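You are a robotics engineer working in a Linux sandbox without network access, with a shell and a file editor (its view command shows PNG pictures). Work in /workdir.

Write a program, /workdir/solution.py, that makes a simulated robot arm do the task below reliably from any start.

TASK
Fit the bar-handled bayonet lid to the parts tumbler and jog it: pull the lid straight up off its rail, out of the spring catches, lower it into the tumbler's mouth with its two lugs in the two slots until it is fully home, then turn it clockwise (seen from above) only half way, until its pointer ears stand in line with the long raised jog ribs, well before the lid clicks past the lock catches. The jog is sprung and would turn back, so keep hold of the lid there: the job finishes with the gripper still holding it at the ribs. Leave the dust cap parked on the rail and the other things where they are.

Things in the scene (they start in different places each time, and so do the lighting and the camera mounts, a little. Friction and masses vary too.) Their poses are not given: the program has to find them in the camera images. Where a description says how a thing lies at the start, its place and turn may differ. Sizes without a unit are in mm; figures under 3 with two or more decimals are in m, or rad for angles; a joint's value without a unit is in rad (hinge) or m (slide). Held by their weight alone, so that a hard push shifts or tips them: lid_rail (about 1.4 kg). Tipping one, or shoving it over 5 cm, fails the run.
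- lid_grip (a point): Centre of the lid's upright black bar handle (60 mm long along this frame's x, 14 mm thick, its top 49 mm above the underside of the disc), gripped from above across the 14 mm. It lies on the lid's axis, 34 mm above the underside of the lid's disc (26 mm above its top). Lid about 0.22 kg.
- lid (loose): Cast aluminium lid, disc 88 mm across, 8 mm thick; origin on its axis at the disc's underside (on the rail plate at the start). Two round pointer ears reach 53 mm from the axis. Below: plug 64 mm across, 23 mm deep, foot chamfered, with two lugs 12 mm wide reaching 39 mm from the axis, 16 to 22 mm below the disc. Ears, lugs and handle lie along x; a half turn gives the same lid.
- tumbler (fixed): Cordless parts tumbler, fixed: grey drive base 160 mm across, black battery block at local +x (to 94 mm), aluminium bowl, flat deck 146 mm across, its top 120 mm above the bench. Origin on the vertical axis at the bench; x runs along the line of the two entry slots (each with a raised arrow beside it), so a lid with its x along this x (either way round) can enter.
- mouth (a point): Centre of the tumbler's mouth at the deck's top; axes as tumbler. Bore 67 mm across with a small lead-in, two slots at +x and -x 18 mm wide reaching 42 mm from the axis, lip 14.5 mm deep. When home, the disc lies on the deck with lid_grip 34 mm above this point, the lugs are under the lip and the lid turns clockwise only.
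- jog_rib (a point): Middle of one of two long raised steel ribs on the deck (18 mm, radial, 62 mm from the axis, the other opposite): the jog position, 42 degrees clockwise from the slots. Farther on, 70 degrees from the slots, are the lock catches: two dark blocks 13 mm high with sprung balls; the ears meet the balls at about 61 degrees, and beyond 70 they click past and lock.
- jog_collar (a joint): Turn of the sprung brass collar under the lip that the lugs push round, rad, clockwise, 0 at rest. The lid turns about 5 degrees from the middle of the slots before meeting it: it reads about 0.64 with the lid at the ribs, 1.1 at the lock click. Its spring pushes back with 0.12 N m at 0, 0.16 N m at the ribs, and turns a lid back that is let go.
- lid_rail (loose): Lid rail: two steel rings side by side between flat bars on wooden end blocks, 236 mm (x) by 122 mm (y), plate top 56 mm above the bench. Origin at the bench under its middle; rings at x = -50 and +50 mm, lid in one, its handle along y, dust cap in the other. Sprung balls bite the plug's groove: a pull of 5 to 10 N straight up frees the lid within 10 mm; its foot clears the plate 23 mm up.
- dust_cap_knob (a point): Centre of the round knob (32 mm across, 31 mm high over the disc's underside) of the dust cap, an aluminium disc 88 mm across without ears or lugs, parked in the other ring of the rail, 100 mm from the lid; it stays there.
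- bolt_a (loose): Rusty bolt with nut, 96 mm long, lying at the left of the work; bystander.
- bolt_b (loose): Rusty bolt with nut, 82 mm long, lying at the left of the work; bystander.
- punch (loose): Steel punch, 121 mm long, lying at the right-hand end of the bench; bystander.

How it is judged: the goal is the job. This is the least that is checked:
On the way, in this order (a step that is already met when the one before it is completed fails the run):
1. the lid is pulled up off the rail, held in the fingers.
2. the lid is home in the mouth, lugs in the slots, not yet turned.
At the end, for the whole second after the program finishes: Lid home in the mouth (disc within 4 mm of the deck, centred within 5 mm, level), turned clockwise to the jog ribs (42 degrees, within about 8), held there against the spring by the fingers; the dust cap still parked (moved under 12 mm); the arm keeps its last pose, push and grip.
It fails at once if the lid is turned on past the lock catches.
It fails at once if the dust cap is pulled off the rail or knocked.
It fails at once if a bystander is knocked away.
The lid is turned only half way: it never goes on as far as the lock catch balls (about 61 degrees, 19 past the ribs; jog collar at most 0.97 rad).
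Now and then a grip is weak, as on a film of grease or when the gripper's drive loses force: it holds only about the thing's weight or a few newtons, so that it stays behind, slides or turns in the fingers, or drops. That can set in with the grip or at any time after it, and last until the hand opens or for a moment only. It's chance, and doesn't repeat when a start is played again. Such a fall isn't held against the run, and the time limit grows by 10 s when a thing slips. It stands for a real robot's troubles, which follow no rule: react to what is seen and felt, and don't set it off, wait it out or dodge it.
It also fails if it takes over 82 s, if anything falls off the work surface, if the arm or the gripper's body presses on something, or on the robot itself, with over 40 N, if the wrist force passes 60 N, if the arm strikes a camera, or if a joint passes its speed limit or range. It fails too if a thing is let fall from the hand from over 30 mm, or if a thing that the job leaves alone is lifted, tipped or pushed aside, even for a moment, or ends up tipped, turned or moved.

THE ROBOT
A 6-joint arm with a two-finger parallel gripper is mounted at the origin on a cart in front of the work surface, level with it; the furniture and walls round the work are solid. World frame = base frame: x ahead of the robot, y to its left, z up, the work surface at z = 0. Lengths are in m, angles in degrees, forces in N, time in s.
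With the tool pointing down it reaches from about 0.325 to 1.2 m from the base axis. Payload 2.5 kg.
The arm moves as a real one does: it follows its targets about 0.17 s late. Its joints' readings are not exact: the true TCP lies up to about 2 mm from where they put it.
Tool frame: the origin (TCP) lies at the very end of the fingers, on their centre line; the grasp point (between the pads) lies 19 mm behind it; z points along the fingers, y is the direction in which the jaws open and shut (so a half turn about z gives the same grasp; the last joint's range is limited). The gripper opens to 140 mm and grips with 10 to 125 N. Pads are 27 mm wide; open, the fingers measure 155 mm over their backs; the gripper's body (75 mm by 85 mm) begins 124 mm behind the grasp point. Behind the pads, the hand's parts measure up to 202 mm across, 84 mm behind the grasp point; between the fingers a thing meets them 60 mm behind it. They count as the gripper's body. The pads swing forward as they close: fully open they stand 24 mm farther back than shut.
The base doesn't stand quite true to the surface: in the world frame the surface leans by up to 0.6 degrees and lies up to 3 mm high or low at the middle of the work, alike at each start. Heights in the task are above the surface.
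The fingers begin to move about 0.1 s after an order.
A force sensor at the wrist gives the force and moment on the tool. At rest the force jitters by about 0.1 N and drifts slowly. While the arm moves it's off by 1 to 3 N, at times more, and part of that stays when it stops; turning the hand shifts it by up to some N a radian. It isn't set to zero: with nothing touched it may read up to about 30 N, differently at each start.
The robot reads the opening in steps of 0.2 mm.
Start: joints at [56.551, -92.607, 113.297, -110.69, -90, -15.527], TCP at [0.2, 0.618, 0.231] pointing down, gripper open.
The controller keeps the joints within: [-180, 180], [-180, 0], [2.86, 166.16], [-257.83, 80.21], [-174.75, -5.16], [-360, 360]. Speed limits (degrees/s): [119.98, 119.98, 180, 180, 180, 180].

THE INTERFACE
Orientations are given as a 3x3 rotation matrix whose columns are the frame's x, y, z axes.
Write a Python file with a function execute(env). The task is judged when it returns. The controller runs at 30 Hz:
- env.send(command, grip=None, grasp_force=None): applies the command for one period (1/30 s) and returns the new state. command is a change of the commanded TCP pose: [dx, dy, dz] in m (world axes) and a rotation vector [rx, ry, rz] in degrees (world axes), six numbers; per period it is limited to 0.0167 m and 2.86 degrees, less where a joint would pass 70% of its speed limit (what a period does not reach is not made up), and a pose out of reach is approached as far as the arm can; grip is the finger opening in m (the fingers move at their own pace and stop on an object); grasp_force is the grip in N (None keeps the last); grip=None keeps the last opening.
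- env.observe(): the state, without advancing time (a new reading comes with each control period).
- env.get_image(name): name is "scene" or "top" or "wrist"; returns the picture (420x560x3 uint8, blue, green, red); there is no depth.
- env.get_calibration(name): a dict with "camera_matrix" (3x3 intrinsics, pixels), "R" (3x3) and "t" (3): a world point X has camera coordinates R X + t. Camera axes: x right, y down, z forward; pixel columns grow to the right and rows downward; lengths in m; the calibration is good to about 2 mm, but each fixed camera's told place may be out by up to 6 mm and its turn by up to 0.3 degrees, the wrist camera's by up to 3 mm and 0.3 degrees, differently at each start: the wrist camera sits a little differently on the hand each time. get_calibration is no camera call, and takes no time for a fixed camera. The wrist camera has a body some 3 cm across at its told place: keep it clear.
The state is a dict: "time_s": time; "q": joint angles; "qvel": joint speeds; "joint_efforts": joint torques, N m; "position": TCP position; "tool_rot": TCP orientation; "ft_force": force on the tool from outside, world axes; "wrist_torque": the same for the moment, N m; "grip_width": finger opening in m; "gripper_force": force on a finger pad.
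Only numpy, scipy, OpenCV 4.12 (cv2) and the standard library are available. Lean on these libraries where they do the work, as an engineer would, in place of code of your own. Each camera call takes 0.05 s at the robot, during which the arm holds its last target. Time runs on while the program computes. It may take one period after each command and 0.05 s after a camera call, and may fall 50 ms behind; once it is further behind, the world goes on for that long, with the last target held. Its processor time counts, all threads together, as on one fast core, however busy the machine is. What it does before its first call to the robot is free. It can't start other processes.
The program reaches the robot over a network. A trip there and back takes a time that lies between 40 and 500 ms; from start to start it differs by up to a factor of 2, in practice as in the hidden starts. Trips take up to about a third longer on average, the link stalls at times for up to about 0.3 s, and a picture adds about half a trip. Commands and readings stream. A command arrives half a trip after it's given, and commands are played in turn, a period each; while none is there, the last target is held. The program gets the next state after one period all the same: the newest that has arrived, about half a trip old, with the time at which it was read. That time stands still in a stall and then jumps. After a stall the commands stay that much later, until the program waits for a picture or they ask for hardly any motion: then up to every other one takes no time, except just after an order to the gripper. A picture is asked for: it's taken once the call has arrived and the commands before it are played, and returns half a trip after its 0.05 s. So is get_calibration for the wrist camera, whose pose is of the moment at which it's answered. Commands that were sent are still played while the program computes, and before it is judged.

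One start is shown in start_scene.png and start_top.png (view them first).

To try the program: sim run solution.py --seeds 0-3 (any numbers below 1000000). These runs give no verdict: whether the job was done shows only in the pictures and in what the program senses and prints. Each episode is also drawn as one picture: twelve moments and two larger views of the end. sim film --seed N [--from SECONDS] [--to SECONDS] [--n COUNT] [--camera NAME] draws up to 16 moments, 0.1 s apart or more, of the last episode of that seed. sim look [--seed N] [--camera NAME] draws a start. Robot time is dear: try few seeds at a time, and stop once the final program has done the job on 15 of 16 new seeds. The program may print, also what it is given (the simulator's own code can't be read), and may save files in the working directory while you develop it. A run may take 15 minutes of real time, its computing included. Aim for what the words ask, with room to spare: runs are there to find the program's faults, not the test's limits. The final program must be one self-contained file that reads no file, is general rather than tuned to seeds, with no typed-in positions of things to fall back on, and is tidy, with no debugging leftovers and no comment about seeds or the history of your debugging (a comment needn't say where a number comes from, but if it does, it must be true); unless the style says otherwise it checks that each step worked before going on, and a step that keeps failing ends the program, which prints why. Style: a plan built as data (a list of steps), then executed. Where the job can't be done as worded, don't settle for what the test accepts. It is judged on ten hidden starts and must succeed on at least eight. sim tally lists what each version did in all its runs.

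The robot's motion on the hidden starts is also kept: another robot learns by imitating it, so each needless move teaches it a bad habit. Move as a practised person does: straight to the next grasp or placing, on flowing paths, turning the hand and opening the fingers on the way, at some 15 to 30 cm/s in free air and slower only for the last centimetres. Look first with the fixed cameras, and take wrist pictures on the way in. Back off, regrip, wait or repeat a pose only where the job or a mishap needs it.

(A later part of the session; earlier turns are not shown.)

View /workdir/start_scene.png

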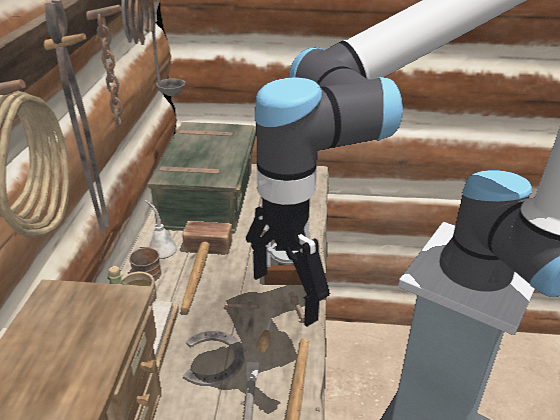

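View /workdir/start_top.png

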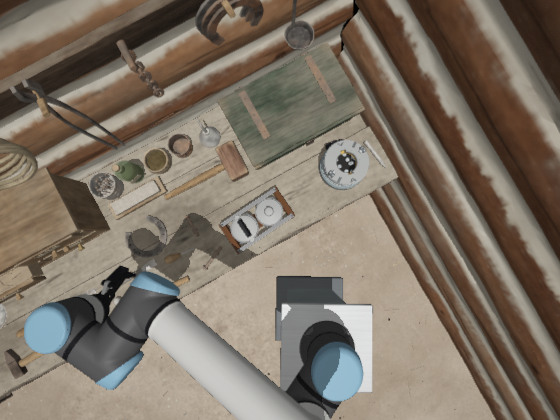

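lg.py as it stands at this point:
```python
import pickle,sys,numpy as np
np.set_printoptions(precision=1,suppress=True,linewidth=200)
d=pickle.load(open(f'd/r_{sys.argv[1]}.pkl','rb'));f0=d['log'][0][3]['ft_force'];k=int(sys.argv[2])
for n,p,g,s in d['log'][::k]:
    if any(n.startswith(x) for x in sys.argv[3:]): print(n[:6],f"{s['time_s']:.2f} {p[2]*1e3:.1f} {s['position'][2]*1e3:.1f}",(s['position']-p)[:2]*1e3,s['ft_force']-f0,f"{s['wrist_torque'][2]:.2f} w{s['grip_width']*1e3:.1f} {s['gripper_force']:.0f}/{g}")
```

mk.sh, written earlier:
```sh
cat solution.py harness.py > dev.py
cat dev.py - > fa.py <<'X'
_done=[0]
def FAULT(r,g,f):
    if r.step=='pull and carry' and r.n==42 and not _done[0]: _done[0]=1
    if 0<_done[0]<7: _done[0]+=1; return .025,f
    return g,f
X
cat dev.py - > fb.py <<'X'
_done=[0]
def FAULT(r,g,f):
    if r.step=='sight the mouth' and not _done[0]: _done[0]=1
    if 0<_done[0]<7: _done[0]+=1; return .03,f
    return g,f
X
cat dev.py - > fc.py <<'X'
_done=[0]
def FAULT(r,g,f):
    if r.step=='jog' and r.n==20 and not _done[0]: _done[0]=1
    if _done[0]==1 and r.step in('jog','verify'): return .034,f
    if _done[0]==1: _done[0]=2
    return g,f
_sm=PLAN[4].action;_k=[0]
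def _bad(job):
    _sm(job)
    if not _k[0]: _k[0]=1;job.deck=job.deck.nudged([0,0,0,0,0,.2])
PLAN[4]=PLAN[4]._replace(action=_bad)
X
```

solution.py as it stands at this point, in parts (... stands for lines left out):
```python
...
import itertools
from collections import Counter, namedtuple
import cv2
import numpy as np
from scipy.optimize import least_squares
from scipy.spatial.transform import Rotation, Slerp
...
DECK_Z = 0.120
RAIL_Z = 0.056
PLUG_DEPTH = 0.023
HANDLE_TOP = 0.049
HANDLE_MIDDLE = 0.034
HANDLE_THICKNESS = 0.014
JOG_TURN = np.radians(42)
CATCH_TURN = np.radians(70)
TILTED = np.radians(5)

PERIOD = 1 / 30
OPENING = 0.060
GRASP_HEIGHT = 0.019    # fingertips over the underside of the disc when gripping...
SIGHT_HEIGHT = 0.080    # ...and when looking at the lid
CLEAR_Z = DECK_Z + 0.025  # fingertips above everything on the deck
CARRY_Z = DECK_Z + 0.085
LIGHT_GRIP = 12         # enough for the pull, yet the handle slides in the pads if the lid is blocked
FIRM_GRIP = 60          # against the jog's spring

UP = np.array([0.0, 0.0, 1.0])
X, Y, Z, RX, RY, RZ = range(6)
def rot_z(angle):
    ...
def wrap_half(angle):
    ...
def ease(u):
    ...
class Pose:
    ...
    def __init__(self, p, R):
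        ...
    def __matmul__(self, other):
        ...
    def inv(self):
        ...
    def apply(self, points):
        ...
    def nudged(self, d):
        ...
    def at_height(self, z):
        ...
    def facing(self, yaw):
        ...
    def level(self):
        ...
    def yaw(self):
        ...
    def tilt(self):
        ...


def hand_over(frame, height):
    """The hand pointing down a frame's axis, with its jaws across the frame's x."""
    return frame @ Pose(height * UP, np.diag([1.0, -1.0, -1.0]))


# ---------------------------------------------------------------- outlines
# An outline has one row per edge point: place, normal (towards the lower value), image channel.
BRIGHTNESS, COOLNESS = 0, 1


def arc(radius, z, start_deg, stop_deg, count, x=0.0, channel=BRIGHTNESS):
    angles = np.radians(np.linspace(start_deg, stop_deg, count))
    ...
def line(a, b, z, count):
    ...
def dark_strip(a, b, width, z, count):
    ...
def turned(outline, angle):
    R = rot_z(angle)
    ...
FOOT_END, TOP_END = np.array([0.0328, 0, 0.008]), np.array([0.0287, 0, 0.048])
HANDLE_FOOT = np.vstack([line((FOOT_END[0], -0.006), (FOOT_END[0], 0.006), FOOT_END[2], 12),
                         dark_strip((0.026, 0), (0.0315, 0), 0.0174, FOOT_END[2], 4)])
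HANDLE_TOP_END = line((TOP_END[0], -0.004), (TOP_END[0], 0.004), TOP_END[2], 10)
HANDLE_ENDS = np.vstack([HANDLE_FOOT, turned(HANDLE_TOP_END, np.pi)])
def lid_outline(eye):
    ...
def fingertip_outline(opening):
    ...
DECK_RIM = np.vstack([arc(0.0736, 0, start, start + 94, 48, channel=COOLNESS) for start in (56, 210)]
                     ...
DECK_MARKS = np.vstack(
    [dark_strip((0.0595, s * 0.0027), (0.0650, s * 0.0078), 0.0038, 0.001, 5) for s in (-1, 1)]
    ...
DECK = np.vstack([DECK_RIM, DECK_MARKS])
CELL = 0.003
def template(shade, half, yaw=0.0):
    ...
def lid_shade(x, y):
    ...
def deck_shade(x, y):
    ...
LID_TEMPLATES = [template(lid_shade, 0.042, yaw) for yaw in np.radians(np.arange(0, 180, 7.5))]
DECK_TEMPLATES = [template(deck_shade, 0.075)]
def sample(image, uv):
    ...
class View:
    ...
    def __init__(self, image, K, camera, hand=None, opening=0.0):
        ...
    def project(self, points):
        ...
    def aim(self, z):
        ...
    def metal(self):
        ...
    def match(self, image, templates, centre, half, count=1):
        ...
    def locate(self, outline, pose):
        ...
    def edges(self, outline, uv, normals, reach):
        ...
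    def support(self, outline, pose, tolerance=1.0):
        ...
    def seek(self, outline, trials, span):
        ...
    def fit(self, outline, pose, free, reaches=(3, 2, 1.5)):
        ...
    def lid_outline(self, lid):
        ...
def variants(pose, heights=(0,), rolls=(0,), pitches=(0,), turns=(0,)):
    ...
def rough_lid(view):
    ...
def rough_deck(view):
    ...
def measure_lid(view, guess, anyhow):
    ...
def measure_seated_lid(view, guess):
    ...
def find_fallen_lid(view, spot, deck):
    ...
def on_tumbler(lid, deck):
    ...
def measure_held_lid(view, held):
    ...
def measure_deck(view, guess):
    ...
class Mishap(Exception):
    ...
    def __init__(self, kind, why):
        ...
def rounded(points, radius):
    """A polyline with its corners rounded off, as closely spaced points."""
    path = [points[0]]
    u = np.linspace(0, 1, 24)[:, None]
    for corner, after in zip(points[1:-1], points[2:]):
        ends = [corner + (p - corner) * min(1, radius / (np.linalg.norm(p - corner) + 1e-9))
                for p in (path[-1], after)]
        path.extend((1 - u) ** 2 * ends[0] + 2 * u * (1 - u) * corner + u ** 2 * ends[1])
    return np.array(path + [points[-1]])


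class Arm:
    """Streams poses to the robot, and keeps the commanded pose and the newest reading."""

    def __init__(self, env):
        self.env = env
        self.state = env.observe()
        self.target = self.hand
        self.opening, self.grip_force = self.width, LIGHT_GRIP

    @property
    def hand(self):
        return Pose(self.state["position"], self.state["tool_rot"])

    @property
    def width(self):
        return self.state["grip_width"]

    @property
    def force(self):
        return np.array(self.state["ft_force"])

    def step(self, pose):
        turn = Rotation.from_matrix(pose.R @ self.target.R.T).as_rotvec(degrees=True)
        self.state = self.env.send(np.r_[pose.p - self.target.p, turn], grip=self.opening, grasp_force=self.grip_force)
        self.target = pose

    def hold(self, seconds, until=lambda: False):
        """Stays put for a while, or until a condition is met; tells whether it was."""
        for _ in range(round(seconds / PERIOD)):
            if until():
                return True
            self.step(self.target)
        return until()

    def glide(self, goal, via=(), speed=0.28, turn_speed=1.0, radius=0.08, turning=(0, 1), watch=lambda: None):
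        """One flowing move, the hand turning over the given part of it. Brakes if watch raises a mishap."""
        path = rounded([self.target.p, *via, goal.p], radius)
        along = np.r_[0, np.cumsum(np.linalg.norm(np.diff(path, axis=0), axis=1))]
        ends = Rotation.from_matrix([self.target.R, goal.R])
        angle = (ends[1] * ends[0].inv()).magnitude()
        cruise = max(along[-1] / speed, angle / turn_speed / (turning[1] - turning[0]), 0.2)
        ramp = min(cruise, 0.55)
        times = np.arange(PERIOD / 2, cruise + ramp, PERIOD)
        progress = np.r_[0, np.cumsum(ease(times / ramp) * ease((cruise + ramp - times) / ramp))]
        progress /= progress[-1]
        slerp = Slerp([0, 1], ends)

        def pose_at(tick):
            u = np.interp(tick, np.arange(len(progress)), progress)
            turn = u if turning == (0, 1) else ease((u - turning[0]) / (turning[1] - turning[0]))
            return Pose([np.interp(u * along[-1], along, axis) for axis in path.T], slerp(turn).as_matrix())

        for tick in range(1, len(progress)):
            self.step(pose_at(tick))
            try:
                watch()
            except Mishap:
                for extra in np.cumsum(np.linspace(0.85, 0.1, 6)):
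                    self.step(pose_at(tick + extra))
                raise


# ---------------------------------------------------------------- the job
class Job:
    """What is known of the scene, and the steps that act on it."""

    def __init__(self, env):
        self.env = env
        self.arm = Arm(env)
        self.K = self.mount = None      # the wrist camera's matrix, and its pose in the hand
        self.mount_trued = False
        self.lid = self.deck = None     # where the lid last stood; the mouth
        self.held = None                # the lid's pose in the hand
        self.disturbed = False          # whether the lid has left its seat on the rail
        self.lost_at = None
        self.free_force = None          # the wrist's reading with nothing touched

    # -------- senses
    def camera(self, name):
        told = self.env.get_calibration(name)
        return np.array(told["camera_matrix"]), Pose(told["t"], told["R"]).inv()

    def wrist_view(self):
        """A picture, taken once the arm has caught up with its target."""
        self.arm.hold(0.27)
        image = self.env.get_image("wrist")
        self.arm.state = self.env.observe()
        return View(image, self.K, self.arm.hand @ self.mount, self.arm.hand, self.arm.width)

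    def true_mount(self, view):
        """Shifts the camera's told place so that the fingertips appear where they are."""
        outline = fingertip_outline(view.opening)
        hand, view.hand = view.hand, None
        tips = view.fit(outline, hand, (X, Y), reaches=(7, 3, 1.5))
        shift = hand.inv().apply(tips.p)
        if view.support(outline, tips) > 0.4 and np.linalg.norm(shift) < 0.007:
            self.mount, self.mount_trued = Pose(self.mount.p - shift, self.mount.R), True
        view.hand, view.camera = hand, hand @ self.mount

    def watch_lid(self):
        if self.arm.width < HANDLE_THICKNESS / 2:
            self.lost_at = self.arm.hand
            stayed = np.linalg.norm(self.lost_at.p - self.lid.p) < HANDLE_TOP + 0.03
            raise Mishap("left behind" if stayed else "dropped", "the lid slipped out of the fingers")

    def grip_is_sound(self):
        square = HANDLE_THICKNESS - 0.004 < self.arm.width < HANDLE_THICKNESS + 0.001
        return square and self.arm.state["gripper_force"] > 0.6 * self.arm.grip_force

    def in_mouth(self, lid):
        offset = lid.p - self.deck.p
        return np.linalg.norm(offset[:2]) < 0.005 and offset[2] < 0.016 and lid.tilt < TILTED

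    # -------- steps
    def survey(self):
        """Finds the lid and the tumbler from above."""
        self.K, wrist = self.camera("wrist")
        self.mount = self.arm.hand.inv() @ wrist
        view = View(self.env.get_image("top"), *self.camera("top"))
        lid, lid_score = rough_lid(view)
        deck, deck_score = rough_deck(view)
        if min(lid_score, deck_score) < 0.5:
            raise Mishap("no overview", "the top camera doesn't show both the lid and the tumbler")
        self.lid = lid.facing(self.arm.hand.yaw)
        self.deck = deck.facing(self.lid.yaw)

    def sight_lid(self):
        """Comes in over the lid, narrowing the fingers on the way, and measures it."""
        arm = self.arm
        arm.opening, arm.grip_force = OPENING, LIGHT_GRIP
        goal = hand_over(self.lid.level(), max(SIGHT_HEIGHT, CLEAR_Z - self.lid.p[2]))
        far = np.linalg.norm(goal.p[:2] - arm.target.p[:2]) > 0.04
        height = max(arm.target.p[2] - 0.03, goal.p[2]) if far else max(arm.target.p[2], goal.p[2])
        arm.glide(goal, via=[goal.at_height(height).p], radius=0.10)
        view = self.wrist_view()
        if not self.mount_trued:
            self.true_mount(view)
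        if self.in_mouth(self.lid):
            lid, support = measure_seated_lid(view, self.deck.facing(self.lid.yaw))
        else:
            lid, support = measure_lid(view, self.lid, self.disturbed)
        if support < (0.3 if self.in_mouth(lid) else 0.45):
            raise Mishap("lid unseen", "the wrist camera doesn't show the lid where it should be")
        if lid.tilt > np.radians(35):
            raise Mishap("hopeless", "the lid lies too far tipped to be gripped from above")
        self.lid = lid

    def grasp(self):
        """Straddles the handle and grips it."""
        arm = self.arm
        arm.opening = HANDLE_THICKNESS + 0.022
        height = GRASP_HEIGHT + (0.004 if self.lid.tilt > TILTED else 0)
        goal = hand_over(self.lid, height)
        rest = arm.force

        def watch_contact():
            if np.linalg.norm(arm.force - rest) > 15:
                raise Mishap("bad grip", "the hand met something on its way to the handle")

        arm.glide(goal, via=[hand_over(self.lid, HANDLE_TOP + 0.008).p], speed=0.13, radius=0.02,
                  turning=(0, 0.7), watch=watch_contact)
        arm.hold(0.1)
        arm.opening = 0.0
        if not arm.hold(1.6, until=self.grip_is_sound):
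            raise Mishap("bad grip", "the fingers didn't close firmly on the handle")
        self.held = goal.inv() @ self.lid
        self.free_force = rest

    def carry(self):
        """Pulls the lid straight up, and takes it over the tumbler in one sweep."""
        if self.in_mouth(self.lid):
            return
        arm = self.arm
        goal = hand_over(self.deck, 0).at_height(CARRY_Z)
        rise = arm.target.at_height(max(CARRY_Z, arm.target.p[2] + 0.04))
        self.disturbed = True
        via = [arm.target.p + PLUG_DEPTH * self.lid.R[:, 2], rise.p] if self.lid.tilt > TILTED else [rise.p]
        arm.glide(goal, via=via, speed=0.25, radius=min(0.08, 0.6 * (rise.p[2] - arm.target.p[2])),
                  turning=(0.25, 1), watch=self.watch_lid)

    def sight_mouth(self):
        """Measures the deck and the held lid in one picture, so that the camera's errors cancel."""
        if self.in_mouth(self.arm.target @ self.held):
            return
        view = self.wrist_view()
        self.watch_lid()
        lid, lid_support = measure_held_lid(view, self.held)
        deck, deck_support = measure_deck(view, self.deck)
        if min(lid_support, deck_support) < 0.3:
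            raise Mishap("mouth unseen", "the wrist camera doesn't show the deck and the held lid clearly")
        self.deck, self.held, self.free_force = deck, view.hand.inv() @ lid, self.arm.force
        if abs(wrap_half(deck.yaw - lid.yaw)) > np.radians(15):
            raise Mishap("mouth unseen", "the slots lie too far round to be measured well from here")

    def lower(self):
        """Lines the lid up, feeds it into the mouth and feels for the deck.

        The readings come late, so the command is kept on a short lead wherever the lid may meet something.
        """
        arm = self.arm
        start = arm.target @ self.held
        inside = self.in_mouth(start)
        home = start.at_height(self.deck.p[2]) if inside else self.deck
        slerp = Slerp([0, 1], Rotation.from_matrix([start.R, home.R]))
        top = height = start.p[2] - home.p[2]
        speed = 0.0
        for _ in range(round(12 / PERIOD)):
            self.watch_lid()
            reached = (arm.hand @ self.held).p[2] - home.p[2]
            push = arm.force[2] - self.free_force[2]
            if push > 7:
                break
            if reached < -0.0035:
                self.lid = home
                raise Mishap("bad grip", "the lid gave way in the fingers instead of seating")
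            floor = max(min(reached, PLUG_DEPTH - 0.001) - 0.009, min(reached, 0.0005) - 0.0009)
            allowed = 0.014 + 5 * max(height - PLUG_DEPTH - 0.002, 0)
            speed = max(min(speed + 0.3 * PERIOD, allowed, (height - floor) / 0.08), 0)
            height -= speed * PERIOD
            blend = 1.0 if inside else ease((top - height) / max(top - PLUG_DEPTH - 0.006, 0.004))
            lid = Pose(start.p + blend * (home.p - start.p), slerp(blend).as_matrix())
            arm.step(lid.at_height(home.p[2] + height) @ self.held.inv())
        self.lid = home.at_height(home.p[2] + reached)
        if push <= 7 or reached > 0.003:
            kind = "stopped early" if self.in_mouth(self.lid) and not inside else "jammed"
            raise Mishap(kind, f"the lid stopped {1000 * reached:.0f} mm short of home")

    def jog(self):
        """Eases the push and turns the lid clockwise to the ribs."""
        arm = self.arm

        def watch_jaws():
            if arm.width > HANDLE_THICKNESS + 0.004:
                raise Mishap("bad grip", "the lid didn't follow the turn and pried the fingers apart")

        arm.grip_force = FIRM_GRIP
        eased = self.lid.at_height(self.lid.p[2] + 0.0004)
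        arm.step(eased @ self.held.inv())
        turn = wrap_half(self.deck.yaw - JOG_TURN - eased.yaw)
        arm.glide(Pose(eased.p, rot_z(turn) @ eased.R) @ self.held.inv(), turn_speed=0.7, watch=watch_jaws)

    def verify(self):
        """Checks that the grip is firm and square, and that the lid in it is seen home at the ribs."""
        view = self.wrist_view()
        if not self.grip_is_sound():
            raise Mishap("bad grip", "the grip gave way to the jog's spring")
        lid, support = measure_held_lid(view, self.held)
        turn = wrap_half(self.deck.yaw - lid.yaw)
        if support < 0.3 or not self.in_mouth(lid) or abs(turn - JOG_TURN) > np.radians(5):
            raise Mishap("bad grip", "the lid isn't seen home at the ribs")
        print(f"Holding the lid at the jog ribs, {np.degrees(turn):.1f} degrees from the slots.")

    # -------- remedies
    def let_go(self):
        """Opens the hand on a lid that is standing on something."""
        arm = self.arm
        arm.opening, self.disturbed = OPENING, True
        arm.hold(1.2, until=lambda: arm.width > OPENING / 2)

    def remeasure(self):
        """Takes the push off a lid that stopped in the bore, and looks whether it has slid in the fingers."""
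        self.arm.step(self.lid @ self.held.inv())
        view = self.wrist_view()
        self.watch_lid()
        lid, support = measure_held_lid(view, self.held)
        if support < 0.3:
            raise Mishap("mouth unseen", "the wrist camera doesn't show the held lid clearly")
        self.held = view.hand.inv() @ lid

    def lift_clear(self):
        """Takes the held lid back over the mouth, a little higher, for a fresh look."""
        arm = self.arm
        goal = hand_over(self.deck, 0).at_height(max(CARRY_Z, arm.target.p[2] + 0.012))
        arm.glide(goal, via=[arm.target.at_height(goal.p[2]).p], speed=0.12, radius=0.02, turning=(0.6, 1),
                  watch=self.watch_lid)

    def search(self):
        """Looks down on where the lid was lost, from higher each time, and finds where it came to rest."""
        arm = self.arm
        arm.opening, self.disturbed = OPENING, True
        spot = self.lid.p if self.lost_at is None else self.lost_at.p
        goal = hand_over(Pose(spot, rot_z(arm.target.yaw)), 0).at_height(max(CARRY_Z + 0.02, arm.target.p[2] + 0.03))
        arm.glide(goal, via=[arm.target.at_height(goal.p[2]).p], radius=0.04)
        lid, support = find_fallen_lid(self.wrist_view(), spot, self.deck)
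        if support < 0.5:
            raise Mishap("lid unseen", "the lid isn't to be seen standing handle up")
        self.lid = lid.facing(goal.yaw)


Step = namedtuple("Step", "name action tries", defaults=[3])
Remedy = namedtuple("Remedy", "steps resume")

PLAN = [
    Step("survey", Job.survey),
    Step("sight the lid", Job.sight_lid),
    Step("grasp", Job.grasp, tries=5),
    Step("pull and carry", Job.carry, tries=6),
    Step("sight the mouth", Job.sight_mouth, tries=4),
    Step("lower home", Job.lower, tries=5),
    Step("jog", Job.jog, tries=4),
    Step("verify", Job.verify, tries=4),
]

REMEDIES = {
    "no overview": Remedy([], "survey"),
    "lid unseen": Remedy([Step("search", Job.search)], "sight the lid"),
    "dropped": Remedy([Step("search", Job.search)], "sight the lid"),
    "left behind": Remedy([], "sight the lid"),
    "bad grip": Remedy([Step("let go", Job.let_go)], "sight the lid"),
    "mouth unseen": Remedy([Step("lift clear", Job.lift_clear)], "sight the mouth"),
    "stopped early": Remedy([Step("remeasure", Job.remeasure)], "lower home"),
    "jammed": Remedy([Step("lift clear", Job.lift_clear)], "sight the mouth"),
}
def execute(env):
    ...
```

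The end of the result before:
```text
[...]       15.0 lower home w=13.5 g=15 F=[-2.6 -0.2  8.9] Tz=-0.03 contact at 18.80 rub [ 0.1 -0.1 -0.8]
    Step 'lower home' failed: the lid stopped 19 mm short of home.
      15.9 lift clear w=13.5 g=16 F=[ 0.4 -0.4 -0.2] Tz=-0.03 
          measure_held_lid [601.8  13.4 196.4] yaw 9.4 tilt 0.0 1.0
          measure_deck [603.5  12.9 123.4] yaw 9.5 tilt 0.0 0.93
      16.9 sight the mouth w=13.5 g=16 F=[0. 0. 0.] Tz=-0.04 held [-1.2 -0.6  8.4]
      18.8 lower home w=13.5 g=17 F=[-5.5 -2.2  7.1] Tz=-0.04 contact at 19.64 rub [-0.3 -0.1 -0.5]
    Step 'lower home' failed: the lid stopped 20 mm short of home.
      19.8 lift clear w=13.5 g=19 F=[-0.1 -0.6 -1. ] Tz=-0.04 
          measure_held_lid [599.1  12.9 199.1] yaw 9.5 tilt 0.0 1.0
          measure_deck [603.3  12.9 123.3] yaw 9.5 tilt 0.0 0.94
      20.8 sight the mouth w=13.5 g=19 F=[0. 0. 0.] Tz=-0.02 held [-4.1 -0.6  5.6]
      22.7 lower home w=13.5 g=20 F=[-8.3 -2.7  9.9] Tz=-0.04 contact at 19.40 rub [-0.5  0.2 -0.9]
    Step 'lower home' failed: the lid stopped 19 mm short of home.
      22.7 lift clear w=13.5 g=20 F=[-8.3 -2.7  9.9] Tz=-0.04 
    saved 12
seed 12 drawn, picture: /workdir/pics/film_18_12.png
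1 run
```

```bash
cd /workdir; python3 -c "
import cv2,numpy as np
a=[cv2.imread(f'pics/{n}.png')[675:] for n in('film_16_8','film_17_10','film_18_12')]
cv2.imwrite('m.png',np.vstack(a))"; python3 lg.py 10 2 grasp | tail -14
```

View /workdir/m.png

```text
grasp 15.06 139.7 147.5 [ 1.9 -4.4] [-0.5  0.8  0. ] -0.02 w60.0 0/12
grasp 15.12 134.6 147.5 [ 3.2 -7.4] [-0.5  0.7 -0.1] -0.03 w60.0 0/12
grasp 15.19 128.1 147.5 [  4.6 -10.6] [-0.5  0.8 -0. ] -0.03 w60.0 0/12
grasp 15.26 120.2 147.5 [  5.5 -12.9] [-0.4  0.7  0. ] -0.02 w60.0 0/12
grasp 15.32 111.7 147.4 [  5.7 -13.5] [-0.3  0.7 -0.2] -0.03 w50.2 0/12
grasp 15.39 103.7 147.3 [  5.1 -12.4] [-0.5  0.7 -0. ] -0.02 w36.6 0/12
grasp 15.46 97.1 146.6 [  4.  -10.2] [-0.4  0.2  0.4] -0.02 w36.0 0/12
grasp 15.53 92.1 145.2 [ 2.9 -7.7] [-0.3  0.   1.3] -0.02 w36.0 0/12
grasp 15.58 88.5 143.0 [ 1.8 -5.3] [-0.1  0.3  0.8] -0.02 w36.0 0/12
grasp 15.65 86.4 139.1 [ 0.6 -2.7] [ 1.4 -0.4  0.9] -0.03 w36.0 0/12
grasp 15.72 85.5 133.8 [-0.6 -0.1] [ 1.2 -0.7  1.4] -0.03 w36.0 0/12
grasp 15.76 85.3 129.8 [-1.4  1.4] [ 1.   0.5 -1.2] -0.02 w36.0 0/12
grasp 15.82 85.3 124.2 [-3.   3.6] [-2.2  1.8 -1.2] -0.02 w36.0 0/12
grasp 15.93 85.3 119.6 [-2.3  5.1] [ 3.3 -9.8 17.4] -0.15 w36.0 7/12
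```

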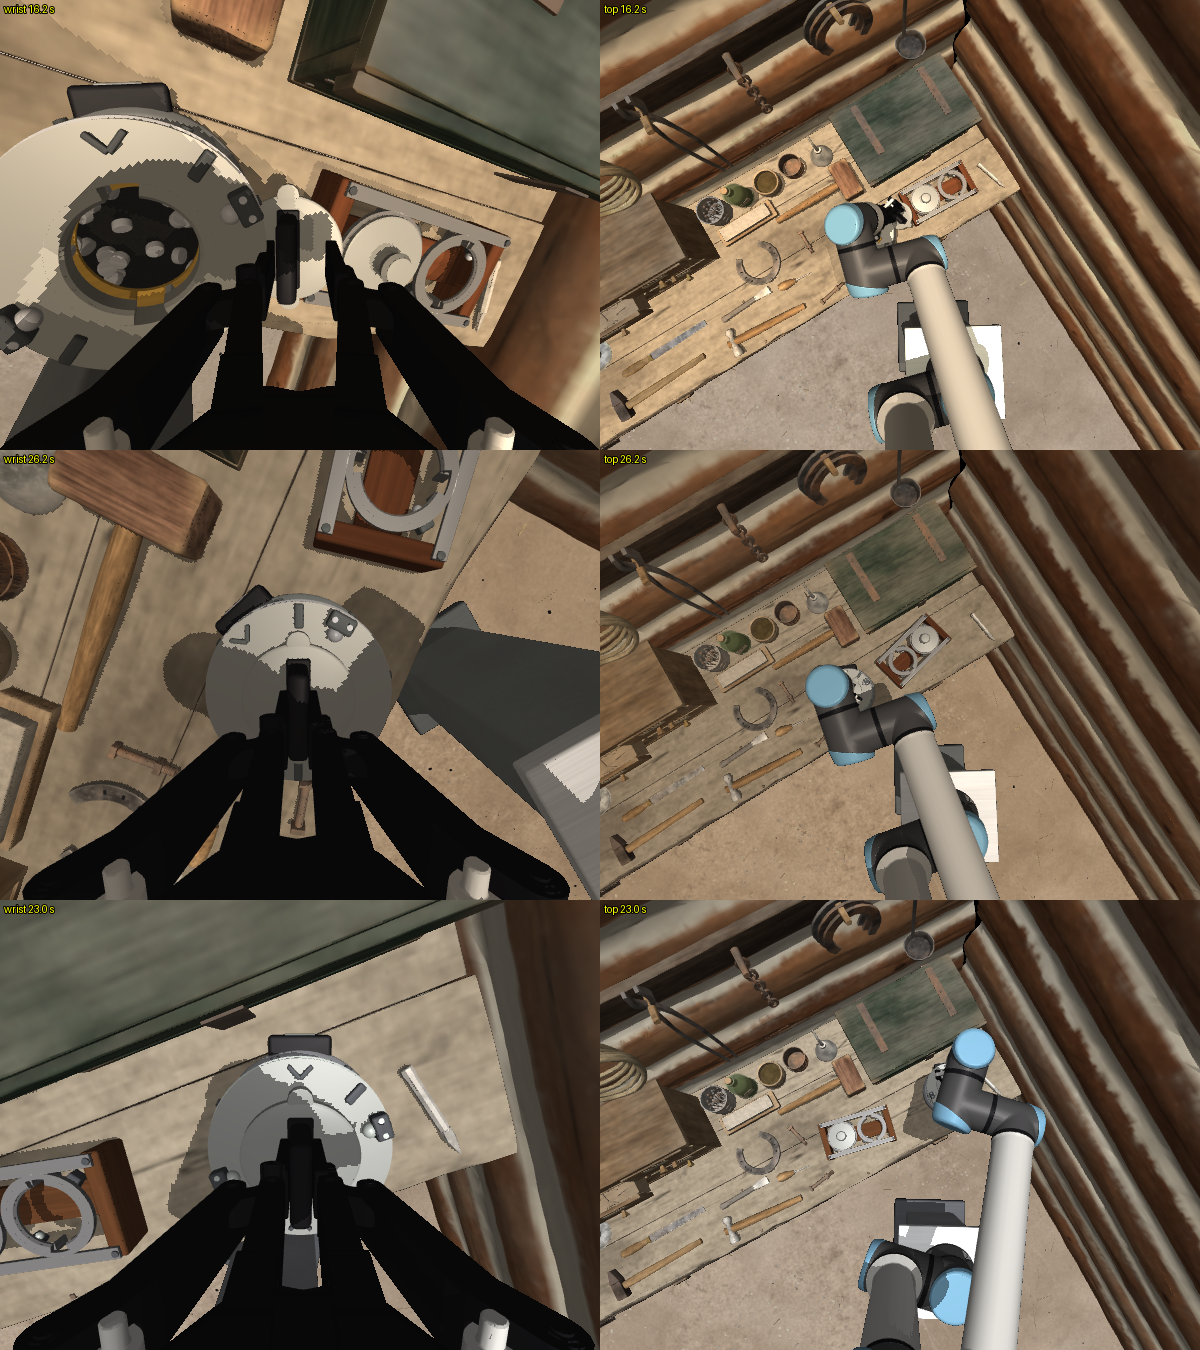

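```bash
cd /workdir; python3 - <<'E'
s=open('solution.py').read()
def rep(a,b,n=1):
    global s
    assert s.count(a)==n,a
    s=s.replace(a,b)
rep('''# ---------------------------------------------------------------- outlines''','''def clears_tumbler(hand, deck):
    """Whether the hand, narrowed for the grasp, is outside the tumbler."""
    backs = np.linspace(0, 0.14, 15)
    widths = NARROW / 2 + np.interp(backs, [0, 0.05, 0.07, 0.105], [0.008, 0.014, 0.030, 0.052])
    hull = hand.apply(np.array([(x, side * width, -back) for back, width in zip(backs, widths)
                                for x in (-0.02, 0, 0.02) for side in (-1, 1)])) - deck.p
    return not np.any((np.linalg.norm(hull[:, :2], axis=1) < 0.080) & (hull[:, 2] < 0.005))


# ---------------------------------------------------------------- outlines''')
rep("OPENING = 0.060\n","OPENING = 0.060           # the fingers when looking at the lid...\nNARROW = 0.036            # ...and when straddling its handle\n")
a=s.index('        arm.opening = HANDLE_THICKNESS + 0.022');b=s.index('        rest = arm.force')
s=s[:a]+'''        square = hand_over(self.lid, GRASP_HEIGHT + (0.004 if self.lid.tilt > TILTED else 0))
        for lean in np.radians([0, 12, -12, 24, -24]):
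            goal = square.nudged([0, 0, -0.015, lean, 0, 0]).nudged([0, 0, 0.015, 0, 0, 0])
            above = goal.nudged([0, 0, GRASP_HEIGHT - HANDLE_TOP - 0.008, 0, 0, 0])
            if clears_tumbler(goal, self.deck) and clears_tumbler(above, self.deck):
                break
        else:
            raise Mishap("hopeless", "the lid lies too close against the tumbler for the hand")
'''+s[b:]
rep('''        arm.glide(goal, via=[hand_over(self.lid, HANDLE_TOP + 0.008).p], speed=0.13, radius=0.02,
                  turning=(0, 0.7), watch=watch_contact)
''','''        arm.opening = NARROW
        arm.glide(goal, via=[above.p], speed=0.14, radius=0.02, turning=(0, 0.7), watch=watch_contact)
''')
rep("self.held = goal.inv() @ self.lid","self.held = square.inv() @ self.lid")
a=s.index('        rise = arm.target.at_height(max(CARRY_Z');b=s.index('    def sight_mouth')
s=s[:a]+'''        rise = arm.target.at_height(max(CARRY_Z, arm.target.p[2] + 0.04)).p
        via = [arm.target.p - PLUG_DEPTH * arm.target.R[:, 2], rise] if arm.target.tilt > TILTED else [rise]
        radius = min(0.08, 0.6 * (rise[2] - arm.target.p[2]))
        outward = (self.lid.p - self.deck.p) * [1, 1, 0]
        distance = np.linalg.norm(outward)
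        if distance < 0.16 and not on_tumbler(self.lid, self.deck):
            rise += outward * max(0.14 / distance - 1, 0)
            radius = 0.02
        self.disturbed = True
        arm.glide(goal, via=via, speed=0.25, radius=radius, turning=(0.25, 1), watch=self.watch_lid)

'''+s[b:]
rep('''"jammed": Remedy([Step("lift clear", Job.lift_clear)], "sight the mouth")''','''"jammed": Remedy([Step("let go", Job.let_go)], "sight the lid")''')
rep('''"""Takes the held lid back over the mouth, a little higher, for a fresh look."""''','''"""Takes the held lid a little higher over the mouth, in line with the slots, for a fresh look."""''')
rep("until=lambda: arm.width > OPENING / 2","until=lambda: arm.width > OPENING - 0.010")
open('solution.py','w').write(s)
E
sh mk.sh; sim run fc.py --seeds 12-13;  sim run fa.py --seeds 14-15
```

```text
seed 12: ran (35.16 s, 0.73 s of it while the program computed)
  peaks (forces smoothed over 0.04 s; joint_speed as a share of its limit): {'wrist_N': 37.99, 'joint_speed': 0.31}
  printed:
          rough_lid [468.4 259.9  56. ] yaw 15.0 tilt 0.0 0.87
          rough_deck [600.7  14.  120. ] yaw 10.0 tilt 0.0 0.83
      0.0 survey w=139.9 g=0 F=[ 3.   9.8 -2.5] Tz=-0.37 
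          measure_lid [469.  258.   55.4] yaw 18.2 tilt 0.0 0.87
      4.4 sight the lid w=60.0 g=0 F=[ 3.1 10.3 -2.5] Tz=-0.09 mount [  73.4   -1.  -224.6] True
      6.2 grasp w=13.5 g=13 F=[ 1.3  0.3 -0. ] Tz=-0.10 
      8.2 pull and carry w=13.5 g=13 F=[ 0.1  1.9 -2.8] Tz=-0.04 
          measure_held_lid [599.7  14.4 186.1] yaw 10.0 tilt 0.0 0.97
          measure_deck [603.5  12.6 123. ] yaw 9.4 tilt 0.0 0.92
      9.3 sight the mouth w=13.5 g=13 F=[0. 0. 0.] Tz=-0.05 held [-0.8 -0.4 18.6]
      11.0 lower home w=13.5 g=14 F=[-2.7 -0.6  9.2] Tz=-0.11 contact at 20.68 rub [-0.3  0.3  0.2]
    Step 'lower home' failed: the lid stopped 21 mm short of home.
      11.8 let go w=56.6 g=0 F=[-0.2 -0.1  2.6] Tz=-0.11 
          measure_lid [599.8  11.  140.4] yaw 18.6 tilt 6.5 0.67
      13.4 sight the lid w=60.0 g=0 F=[-0.2 -0.1  2.5] Tz=-0.11 mount [  73.4   -1.  -224.6] True
      15.5 grasp w=13.3 g=16 F=[-0.9 -0.2  2.6] Tz=-0.10 
      15.9 pull and carry w=13.3 g=16 F=[-1.3 -0.2  3. ] Tz=-0.09 
          measure_held_lid [602.9  13.1 181.1] yaw 20.9 tilt 0.0 1.0
          measure_deck [603.3  12.9 124. ] yaw 9.5 tilt 0.0 0.9
      16.9 sight the mouth w=13.3 g=15 F=[0. 0. 0.] Tz=-0.11 held [-0.2 -0.6 23.6]
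      18.7 lower home w=13.3 g=17 F=[-11.6  -2.6  15.1] Tz=-0.07 contact at 18.90 rub [ 0.1 -0.1  0.3]
    Step 'lower home' failed: the lid stopped 19 mm short of home.
      19.5 let go w=50.2 g=0 F=[0.1 0.3 2.6] Tz=-0.04 
          measure_lid [601.   14.3 122.9] yaw 7.5 tilt 0.0 0.58
      20.9 sight the lid w=60.0 g=0 F=[0.1 0.2 2.3] Tz=-0.04 mount [  73.4   -1.  -224.6] True
      23.2 grasp w=13.5 g=15 F=[ 0.8 -3.6 -0.5] Tz=0.08 
      23.2 pull and carry w=13.5 g=15 F=[ 0.8 -3.6 -0.5] Tz=0.08 
      23.2 sight the mouth w=13.5 g=15 F=[ 0.8 -3.6 -0.5] Tz=0.08 held [ 0.  0. 19.]
      23.9 lower home w=13.5 g=16 F=[-1.7 -3.5  7.2] Tz=0.09 contact at -1.03 rub 
      25.5 jog w=33.9 g=0 F=[-0.5 -0.2  1.1] Tz=0.13 
    Step 'jog' failed: the lid didn't follow the turn and pried the fingers apart.
      26.3 let go w=50.2 g=0 F=[0.2 0.4 0.2] Tz=0.24 
          measure_seated_lid [600.4  13.1 124. ] yaw 5.3 tilt 0.0 0.62
      28.5 sight the lid w=60.0 g=0 F=[-0.1  0.1  0.1] Tz=-0.03 mount [  73.4   -1.  -224.6] True
      30.4 grasp w=13.5 g=14 F=[ 2.2 -3.2  1.1] Tz=0.16 
      30.4 pull and carry w=13.5 g=14 F=[ 2.2 -3.2  1.1] Tz=0.16 
      30.4 sight the mouth w=13.5 g=14 F=[ 2.2 -3.2  1.1] Tz=0.16 held [ 0.  0. 19.]
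      31.0 lower home w=13.5 g=14 F=[-1.8 -3.3  7.2] Tz=0.12 contact at 0.25 rub 
      32.6 jog w=11.4 g=59 F=[ 0.6 -2.7 -0.6] Tz=0.30 
          measure_held_lid [600.5  13.8 122.2] yaw -32.5 tilt 0.0 1.0
    Holding the lid at the jog ribs, 42.0 degrees from the slots.
      33.6 verify w=11.4 g=59 F=[ 2.   0.1 -2. ] Tz=0.40 
    saved 13
seed 13: ran (34.83 s, 1.0 s of it while the program computed)
  peaks (forces smoothed over 0.04 s; joint_speed as a share of its limit): {'wrist_N': 36.35, 'joint_speed': 0.31}
  printed:
          rough_lid [482.9 281.8  56. ] yaw 15.0 tilt 0.0 0.87
          rough_deck [597.9  35.6 120. ] yaw 14.0 tilt 0.0 0.84
      0.0 survey w=139.9 g=0 F=[-1.8 17.3  4.9] Tz=-0.22 
          measure_lid [482.1 280.4  56.8] yaw 14.3 tilt 0.0 0.94
      4.0 sight the lid w=60.0 g=0 F=[-1.3 17.9  5. ] Tz=-0.51 mount [  73.9   -2.  -224.7] True
      5.6 grasp w=13.5 g=13 F=[-0.1  1.   0. ] Tz=-0.52 
      7.6 pull and carry w=13.5 g=13 F=[-0.8 -0.5 -1.4] Tz=-0.53 
          measure_held_lid [596.6  34.7 183.7] yaw 14.0 tilt 0.0 1.0
          measure_deck [597.9  32.3 122.2] yaw 15.1 tilt 0.0 0.94
      8.4 sight the mouth w=13.5 g=13 F=[0. 0. 0.] Tz=-0.52 held [-1.3  0.8 21.1]
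      10.1 lower home w=13.5 g=14 F=[-3.1 -0.9  9.8] Tz=-0.49 contact at 20.35 rub [-0.4 -0.1 -0.2]
    Step 'lower home' failed: the lid stopped 20 mm short of home.
      10.8 let go w=54.5 g=0 F=[-0.4 -0.2  1.6] Tz=-0.51 
          measure_lid [600.8  29.9 143.5] yaw 26.3 tilt 5.8 0.69
      12.1 sight the lid w=60.0 g=0 F=[-0.4 -0.3  1.6] Tz=-0.48 mount [  73.9   -2.  -224.7] True
      14.2 grasp w=13.3 g=14 F=[-0.4  0.2  2.3] Tz=-0.50 
      14.6 pull and carry w=13.5 g=10 F=[-0.8  1.   1.3] Tz=-0.49 
      15.4 sight the mouth w=0.0 g=0 F=[-0.   0.2  0.1] Tz=-0.49 held [ 0.  0. 23.]
    Step 'sight the mouth' failed: the lid slipped out of the fingers.
          measure_lid [600.5  28.9 141.6] yaw 26.3 tilt 3.2 0.68
      16.6 sight the lid w=60.0 g=0 F=[0. 0. 0.] Tz=-0.50 mount [  73.9   -2.  -224.7] True
      18.4 grasp w=13.7 g=8 F=[-1.7  2.5  5. ] Tz=-0.48 
      18.8 pull and carry w=13.5 g=15 F=[-1.3  1.7  1.8] Tz=-0.46 
          measure_held_lid [597.7  31.5 183.6] yaw 26.6 tilt 0.0 1.0
          measure_deck [597.   33.4 124.2] yaw 15.1 tilt 0.0 0.88
      19.5 sight the mouth w=13.5 g=13 F=[0. 0. 0.] Tz=-0.50 held [-0.5  0.7 21. ]
      25.0 lower home w=13.5 g=14 F=[-3.2 -0.5  7.5] Tz=-0.50 contact at -3.21 rub [ 0.4 -0.1 -0.1]
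      26.3 jog w=33.9 g=0 F=[0.8 0.  2.1] Tz=-0.53 
    Step 'jog' failed: the lid didn't follow the turn and pried the fingers apart.
      26.9 let go w=54.3 g=0 F=[0.7 0.3 1.9] Tz=-0.49 
          measure_seated_lid [597.3  33.5 124.2] yaw 12.2 tilt 0.0 0.63
      28.9 sight the lid w=60.0 g=0 F=[ 0.3 -0.   1.9] Tz=-0.52 mount [  73.9   -2.  -224.7] True
      30.4 grasp w=13.5 g=13 F=[ 1.1 -0.1  0.2] Tz=-0.52 
      30.4 pull and carry w=13.5 g=13 F=[ 1.1 -0.1  0.2] Tz=-0.52 
      30.4 sight the mouth w=13.5 g=13 F=[ 1.1 -0.1  0.2] Tz=-0.52 held [ 0.  0. 19.]
      31.0 lower home w=13.5 g=14 F=[-3.2  0.7  7.9] Tz=-0.53 contact at 0.11 rub [ 0.1 -0.1  1.8]
      32.6 jog w=11.4 g=59 F=[ 0.4 -0.9  0.3] Tz=-0.30 
          measure_held_lid [596.3  33.  121.9] yaw -26.9 tilt 0.0 1.0
    Holding the lid at the jog ribs, 42.0 degrees from the slots.
      33.4 verify w=11.4 g=59 F=[-0.9 -2.3  0.9] Tz=-0.26 
    saved 14
seed 12 drawn, picture: /workdir/pics/film_20_12.png
seed 13 drawn, picture: /workdir/pics/film_20_13.png
2 run
seed 14: ran (15.84 s, 2.52 s of it while the program computed)
  peaks (forces smoothed over 0.04 s; joint_speed as a share of its limit): {'wrist_N': 5.8, 'joint_speed': 0.28}
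  printed:
          rough_lid [447.9 216.4  56. ] yaw 37.5 tilt 0.0 0.84
          rough_deck [6.097e+02 4.000e-01 1.200e+02] yaw 56.0 tilt 0.0 0.78
      0.0 survey w=139.9 g=0 F=[ 4.9  3.8 -2.1] Tz=-0.08 
          measure_lid [452.7 212.   55.8] yaw 38.8 tilt 0.0 0.94
      3.9 sight the lid w=60.0 g=0 F=[ 4.8  3.9 -2.2] Tz=-0.11 mount [  75.2   -1.4 -224.6] True
      5.5 grasp w=13.5 g=14 F=[-0.1 -0.1  3.5] Tz=-0.12 
      7.5 pull and carry w=25.0 g=0 F=[ 0.3 -0.5  0.8] Tz=-0.11 
      8.4 sight the mouth w=0.0 g=0 F=[-0.  -0.   0.1] Tz=-0.11 held [ 0.  0. 19.]
    Step 'sight the mouth' failed: the lid slipped out of the fingers.
          measure_lid [560.6  50.3 133.4] yaw 31.8 tilt 0.0 0.23
          measure_lid [545.   86.1  -1.2] yaw 31.5 tilt 30.0 0.35
          measure_lid [662.2 -38.6 135.6] yaw 50.6 tilt 25.7 0.36
      9.6 search w=60.0 g=0 F=[ 0.  -0.1  0. ] Tz=-0.10 
    Step 'search' failed: the lid isn't to be seen standing handle up.
          measure_lid [577.9  81.1 100.2] yaw 26.0 tilt 31.2 0.32
          measure_lid [573.5  81.8  60.9] yaw 24.7 tilt 37.7 0.39
          measure_lid [627.8  -2.4 133.7] yaw 95.9 tilt 0.0 0.3
      11.2 search w=60.0 g=0 F=[ 0.  -0.1 -0.1] Tz=-0.10 
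    Step 'search' failed: the lid isn't to be seen standing handle up.
          measure_lid [572.1  78.3 100.1] yaw 28.4 tilt 25.0 0.37
          measure_lid [571.3  87.8  46.3] yaw 26.1 tilt 16.8 0.37
          measure_lid [558.2  98.5 -26.5] yaw 14.3 tilt 0.0 0.36
      13.0 search w=60.0 g=0 F=[-0.  0.  0.] Tz=-0.10 
    Step 'search' failed: the lid isn't to be seen standing handle up.
    Giving up at 'search': the lid isn't to be seen standing handle up.
    saved 16
seed 15: ran (15.62 s, 0.23 s of it while the program computed)
  peaks (forces smoothed over 0.04 s; joint_speed as a share of its limit): {'wrist_N': 4.24, 'joint_speed': 0.3}
  printed:
          rough_lid [573.1  50.8  56. ] yaw 30.0 tilt 0.0 0.77
          rough_deck [414.4 347.5 120. ] yaw 0.0 tilt 0.0 0.84
      0.0 survey w=139.9 g=0 F=[-1.8 -1.5  3.5] Tz=0.06 
          measure_lid [578.1  45.5  55.9] yaw 26.1 tilt 0.0 0.92
      5.0 sight the lid w=60.0 g=0 F=[-1.5 -1.8  3.7] Tz=0.01 mount [  74.4    1.7 -224.6] True
      6.8 grasp w=13.5 g=14 F=[-1.   0.2  3.4] Tz=-0.01 
      9.2 pull and carry w=0.0 g=0 F=[ 0.4 -0.3  0.6] Tz=-0.03 
    Step 'pull and carry' failed: the lid slipped out of the fingers.
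      11.3 search w=60.0 g=0 F=[-0.  -0.4  0. ] Tz=-0.03 
    Step 'search' failed: the lid isn't to be seen standing handle up.
      12.6 search w=60.0 g=0 F=[ 0.1 -0.3  0. ] Tz=-0.04 
    Step 'search' failed: the lid isn't to be seen standing handle up.
      14.1 search w=60.0 g=0 F=[ 0.  -0.5 -0.2] Tz=-0.04 
    Step 'search' failed: the lid isn't to be seen standing handle up.
    Giving up at 'search': the lid isn't to be seen standing handle up.
    saved 15
seed 14 drawn, picture: /workdir/pics/film_22_14.png
seed 15 drawn, picture: /workdir/pics/film_22_15.png
2 run
```

```bash
cd /workdir; python3 -c "
import cv2,numpy as np
a=[cv2.imread(f'pics/{n}.png')[675:] for n in('film_22_14','film_22_15','film_20_12')]
cv2.imwrite('m.png',np.vstack(a))"
```

View /workdir/m.png

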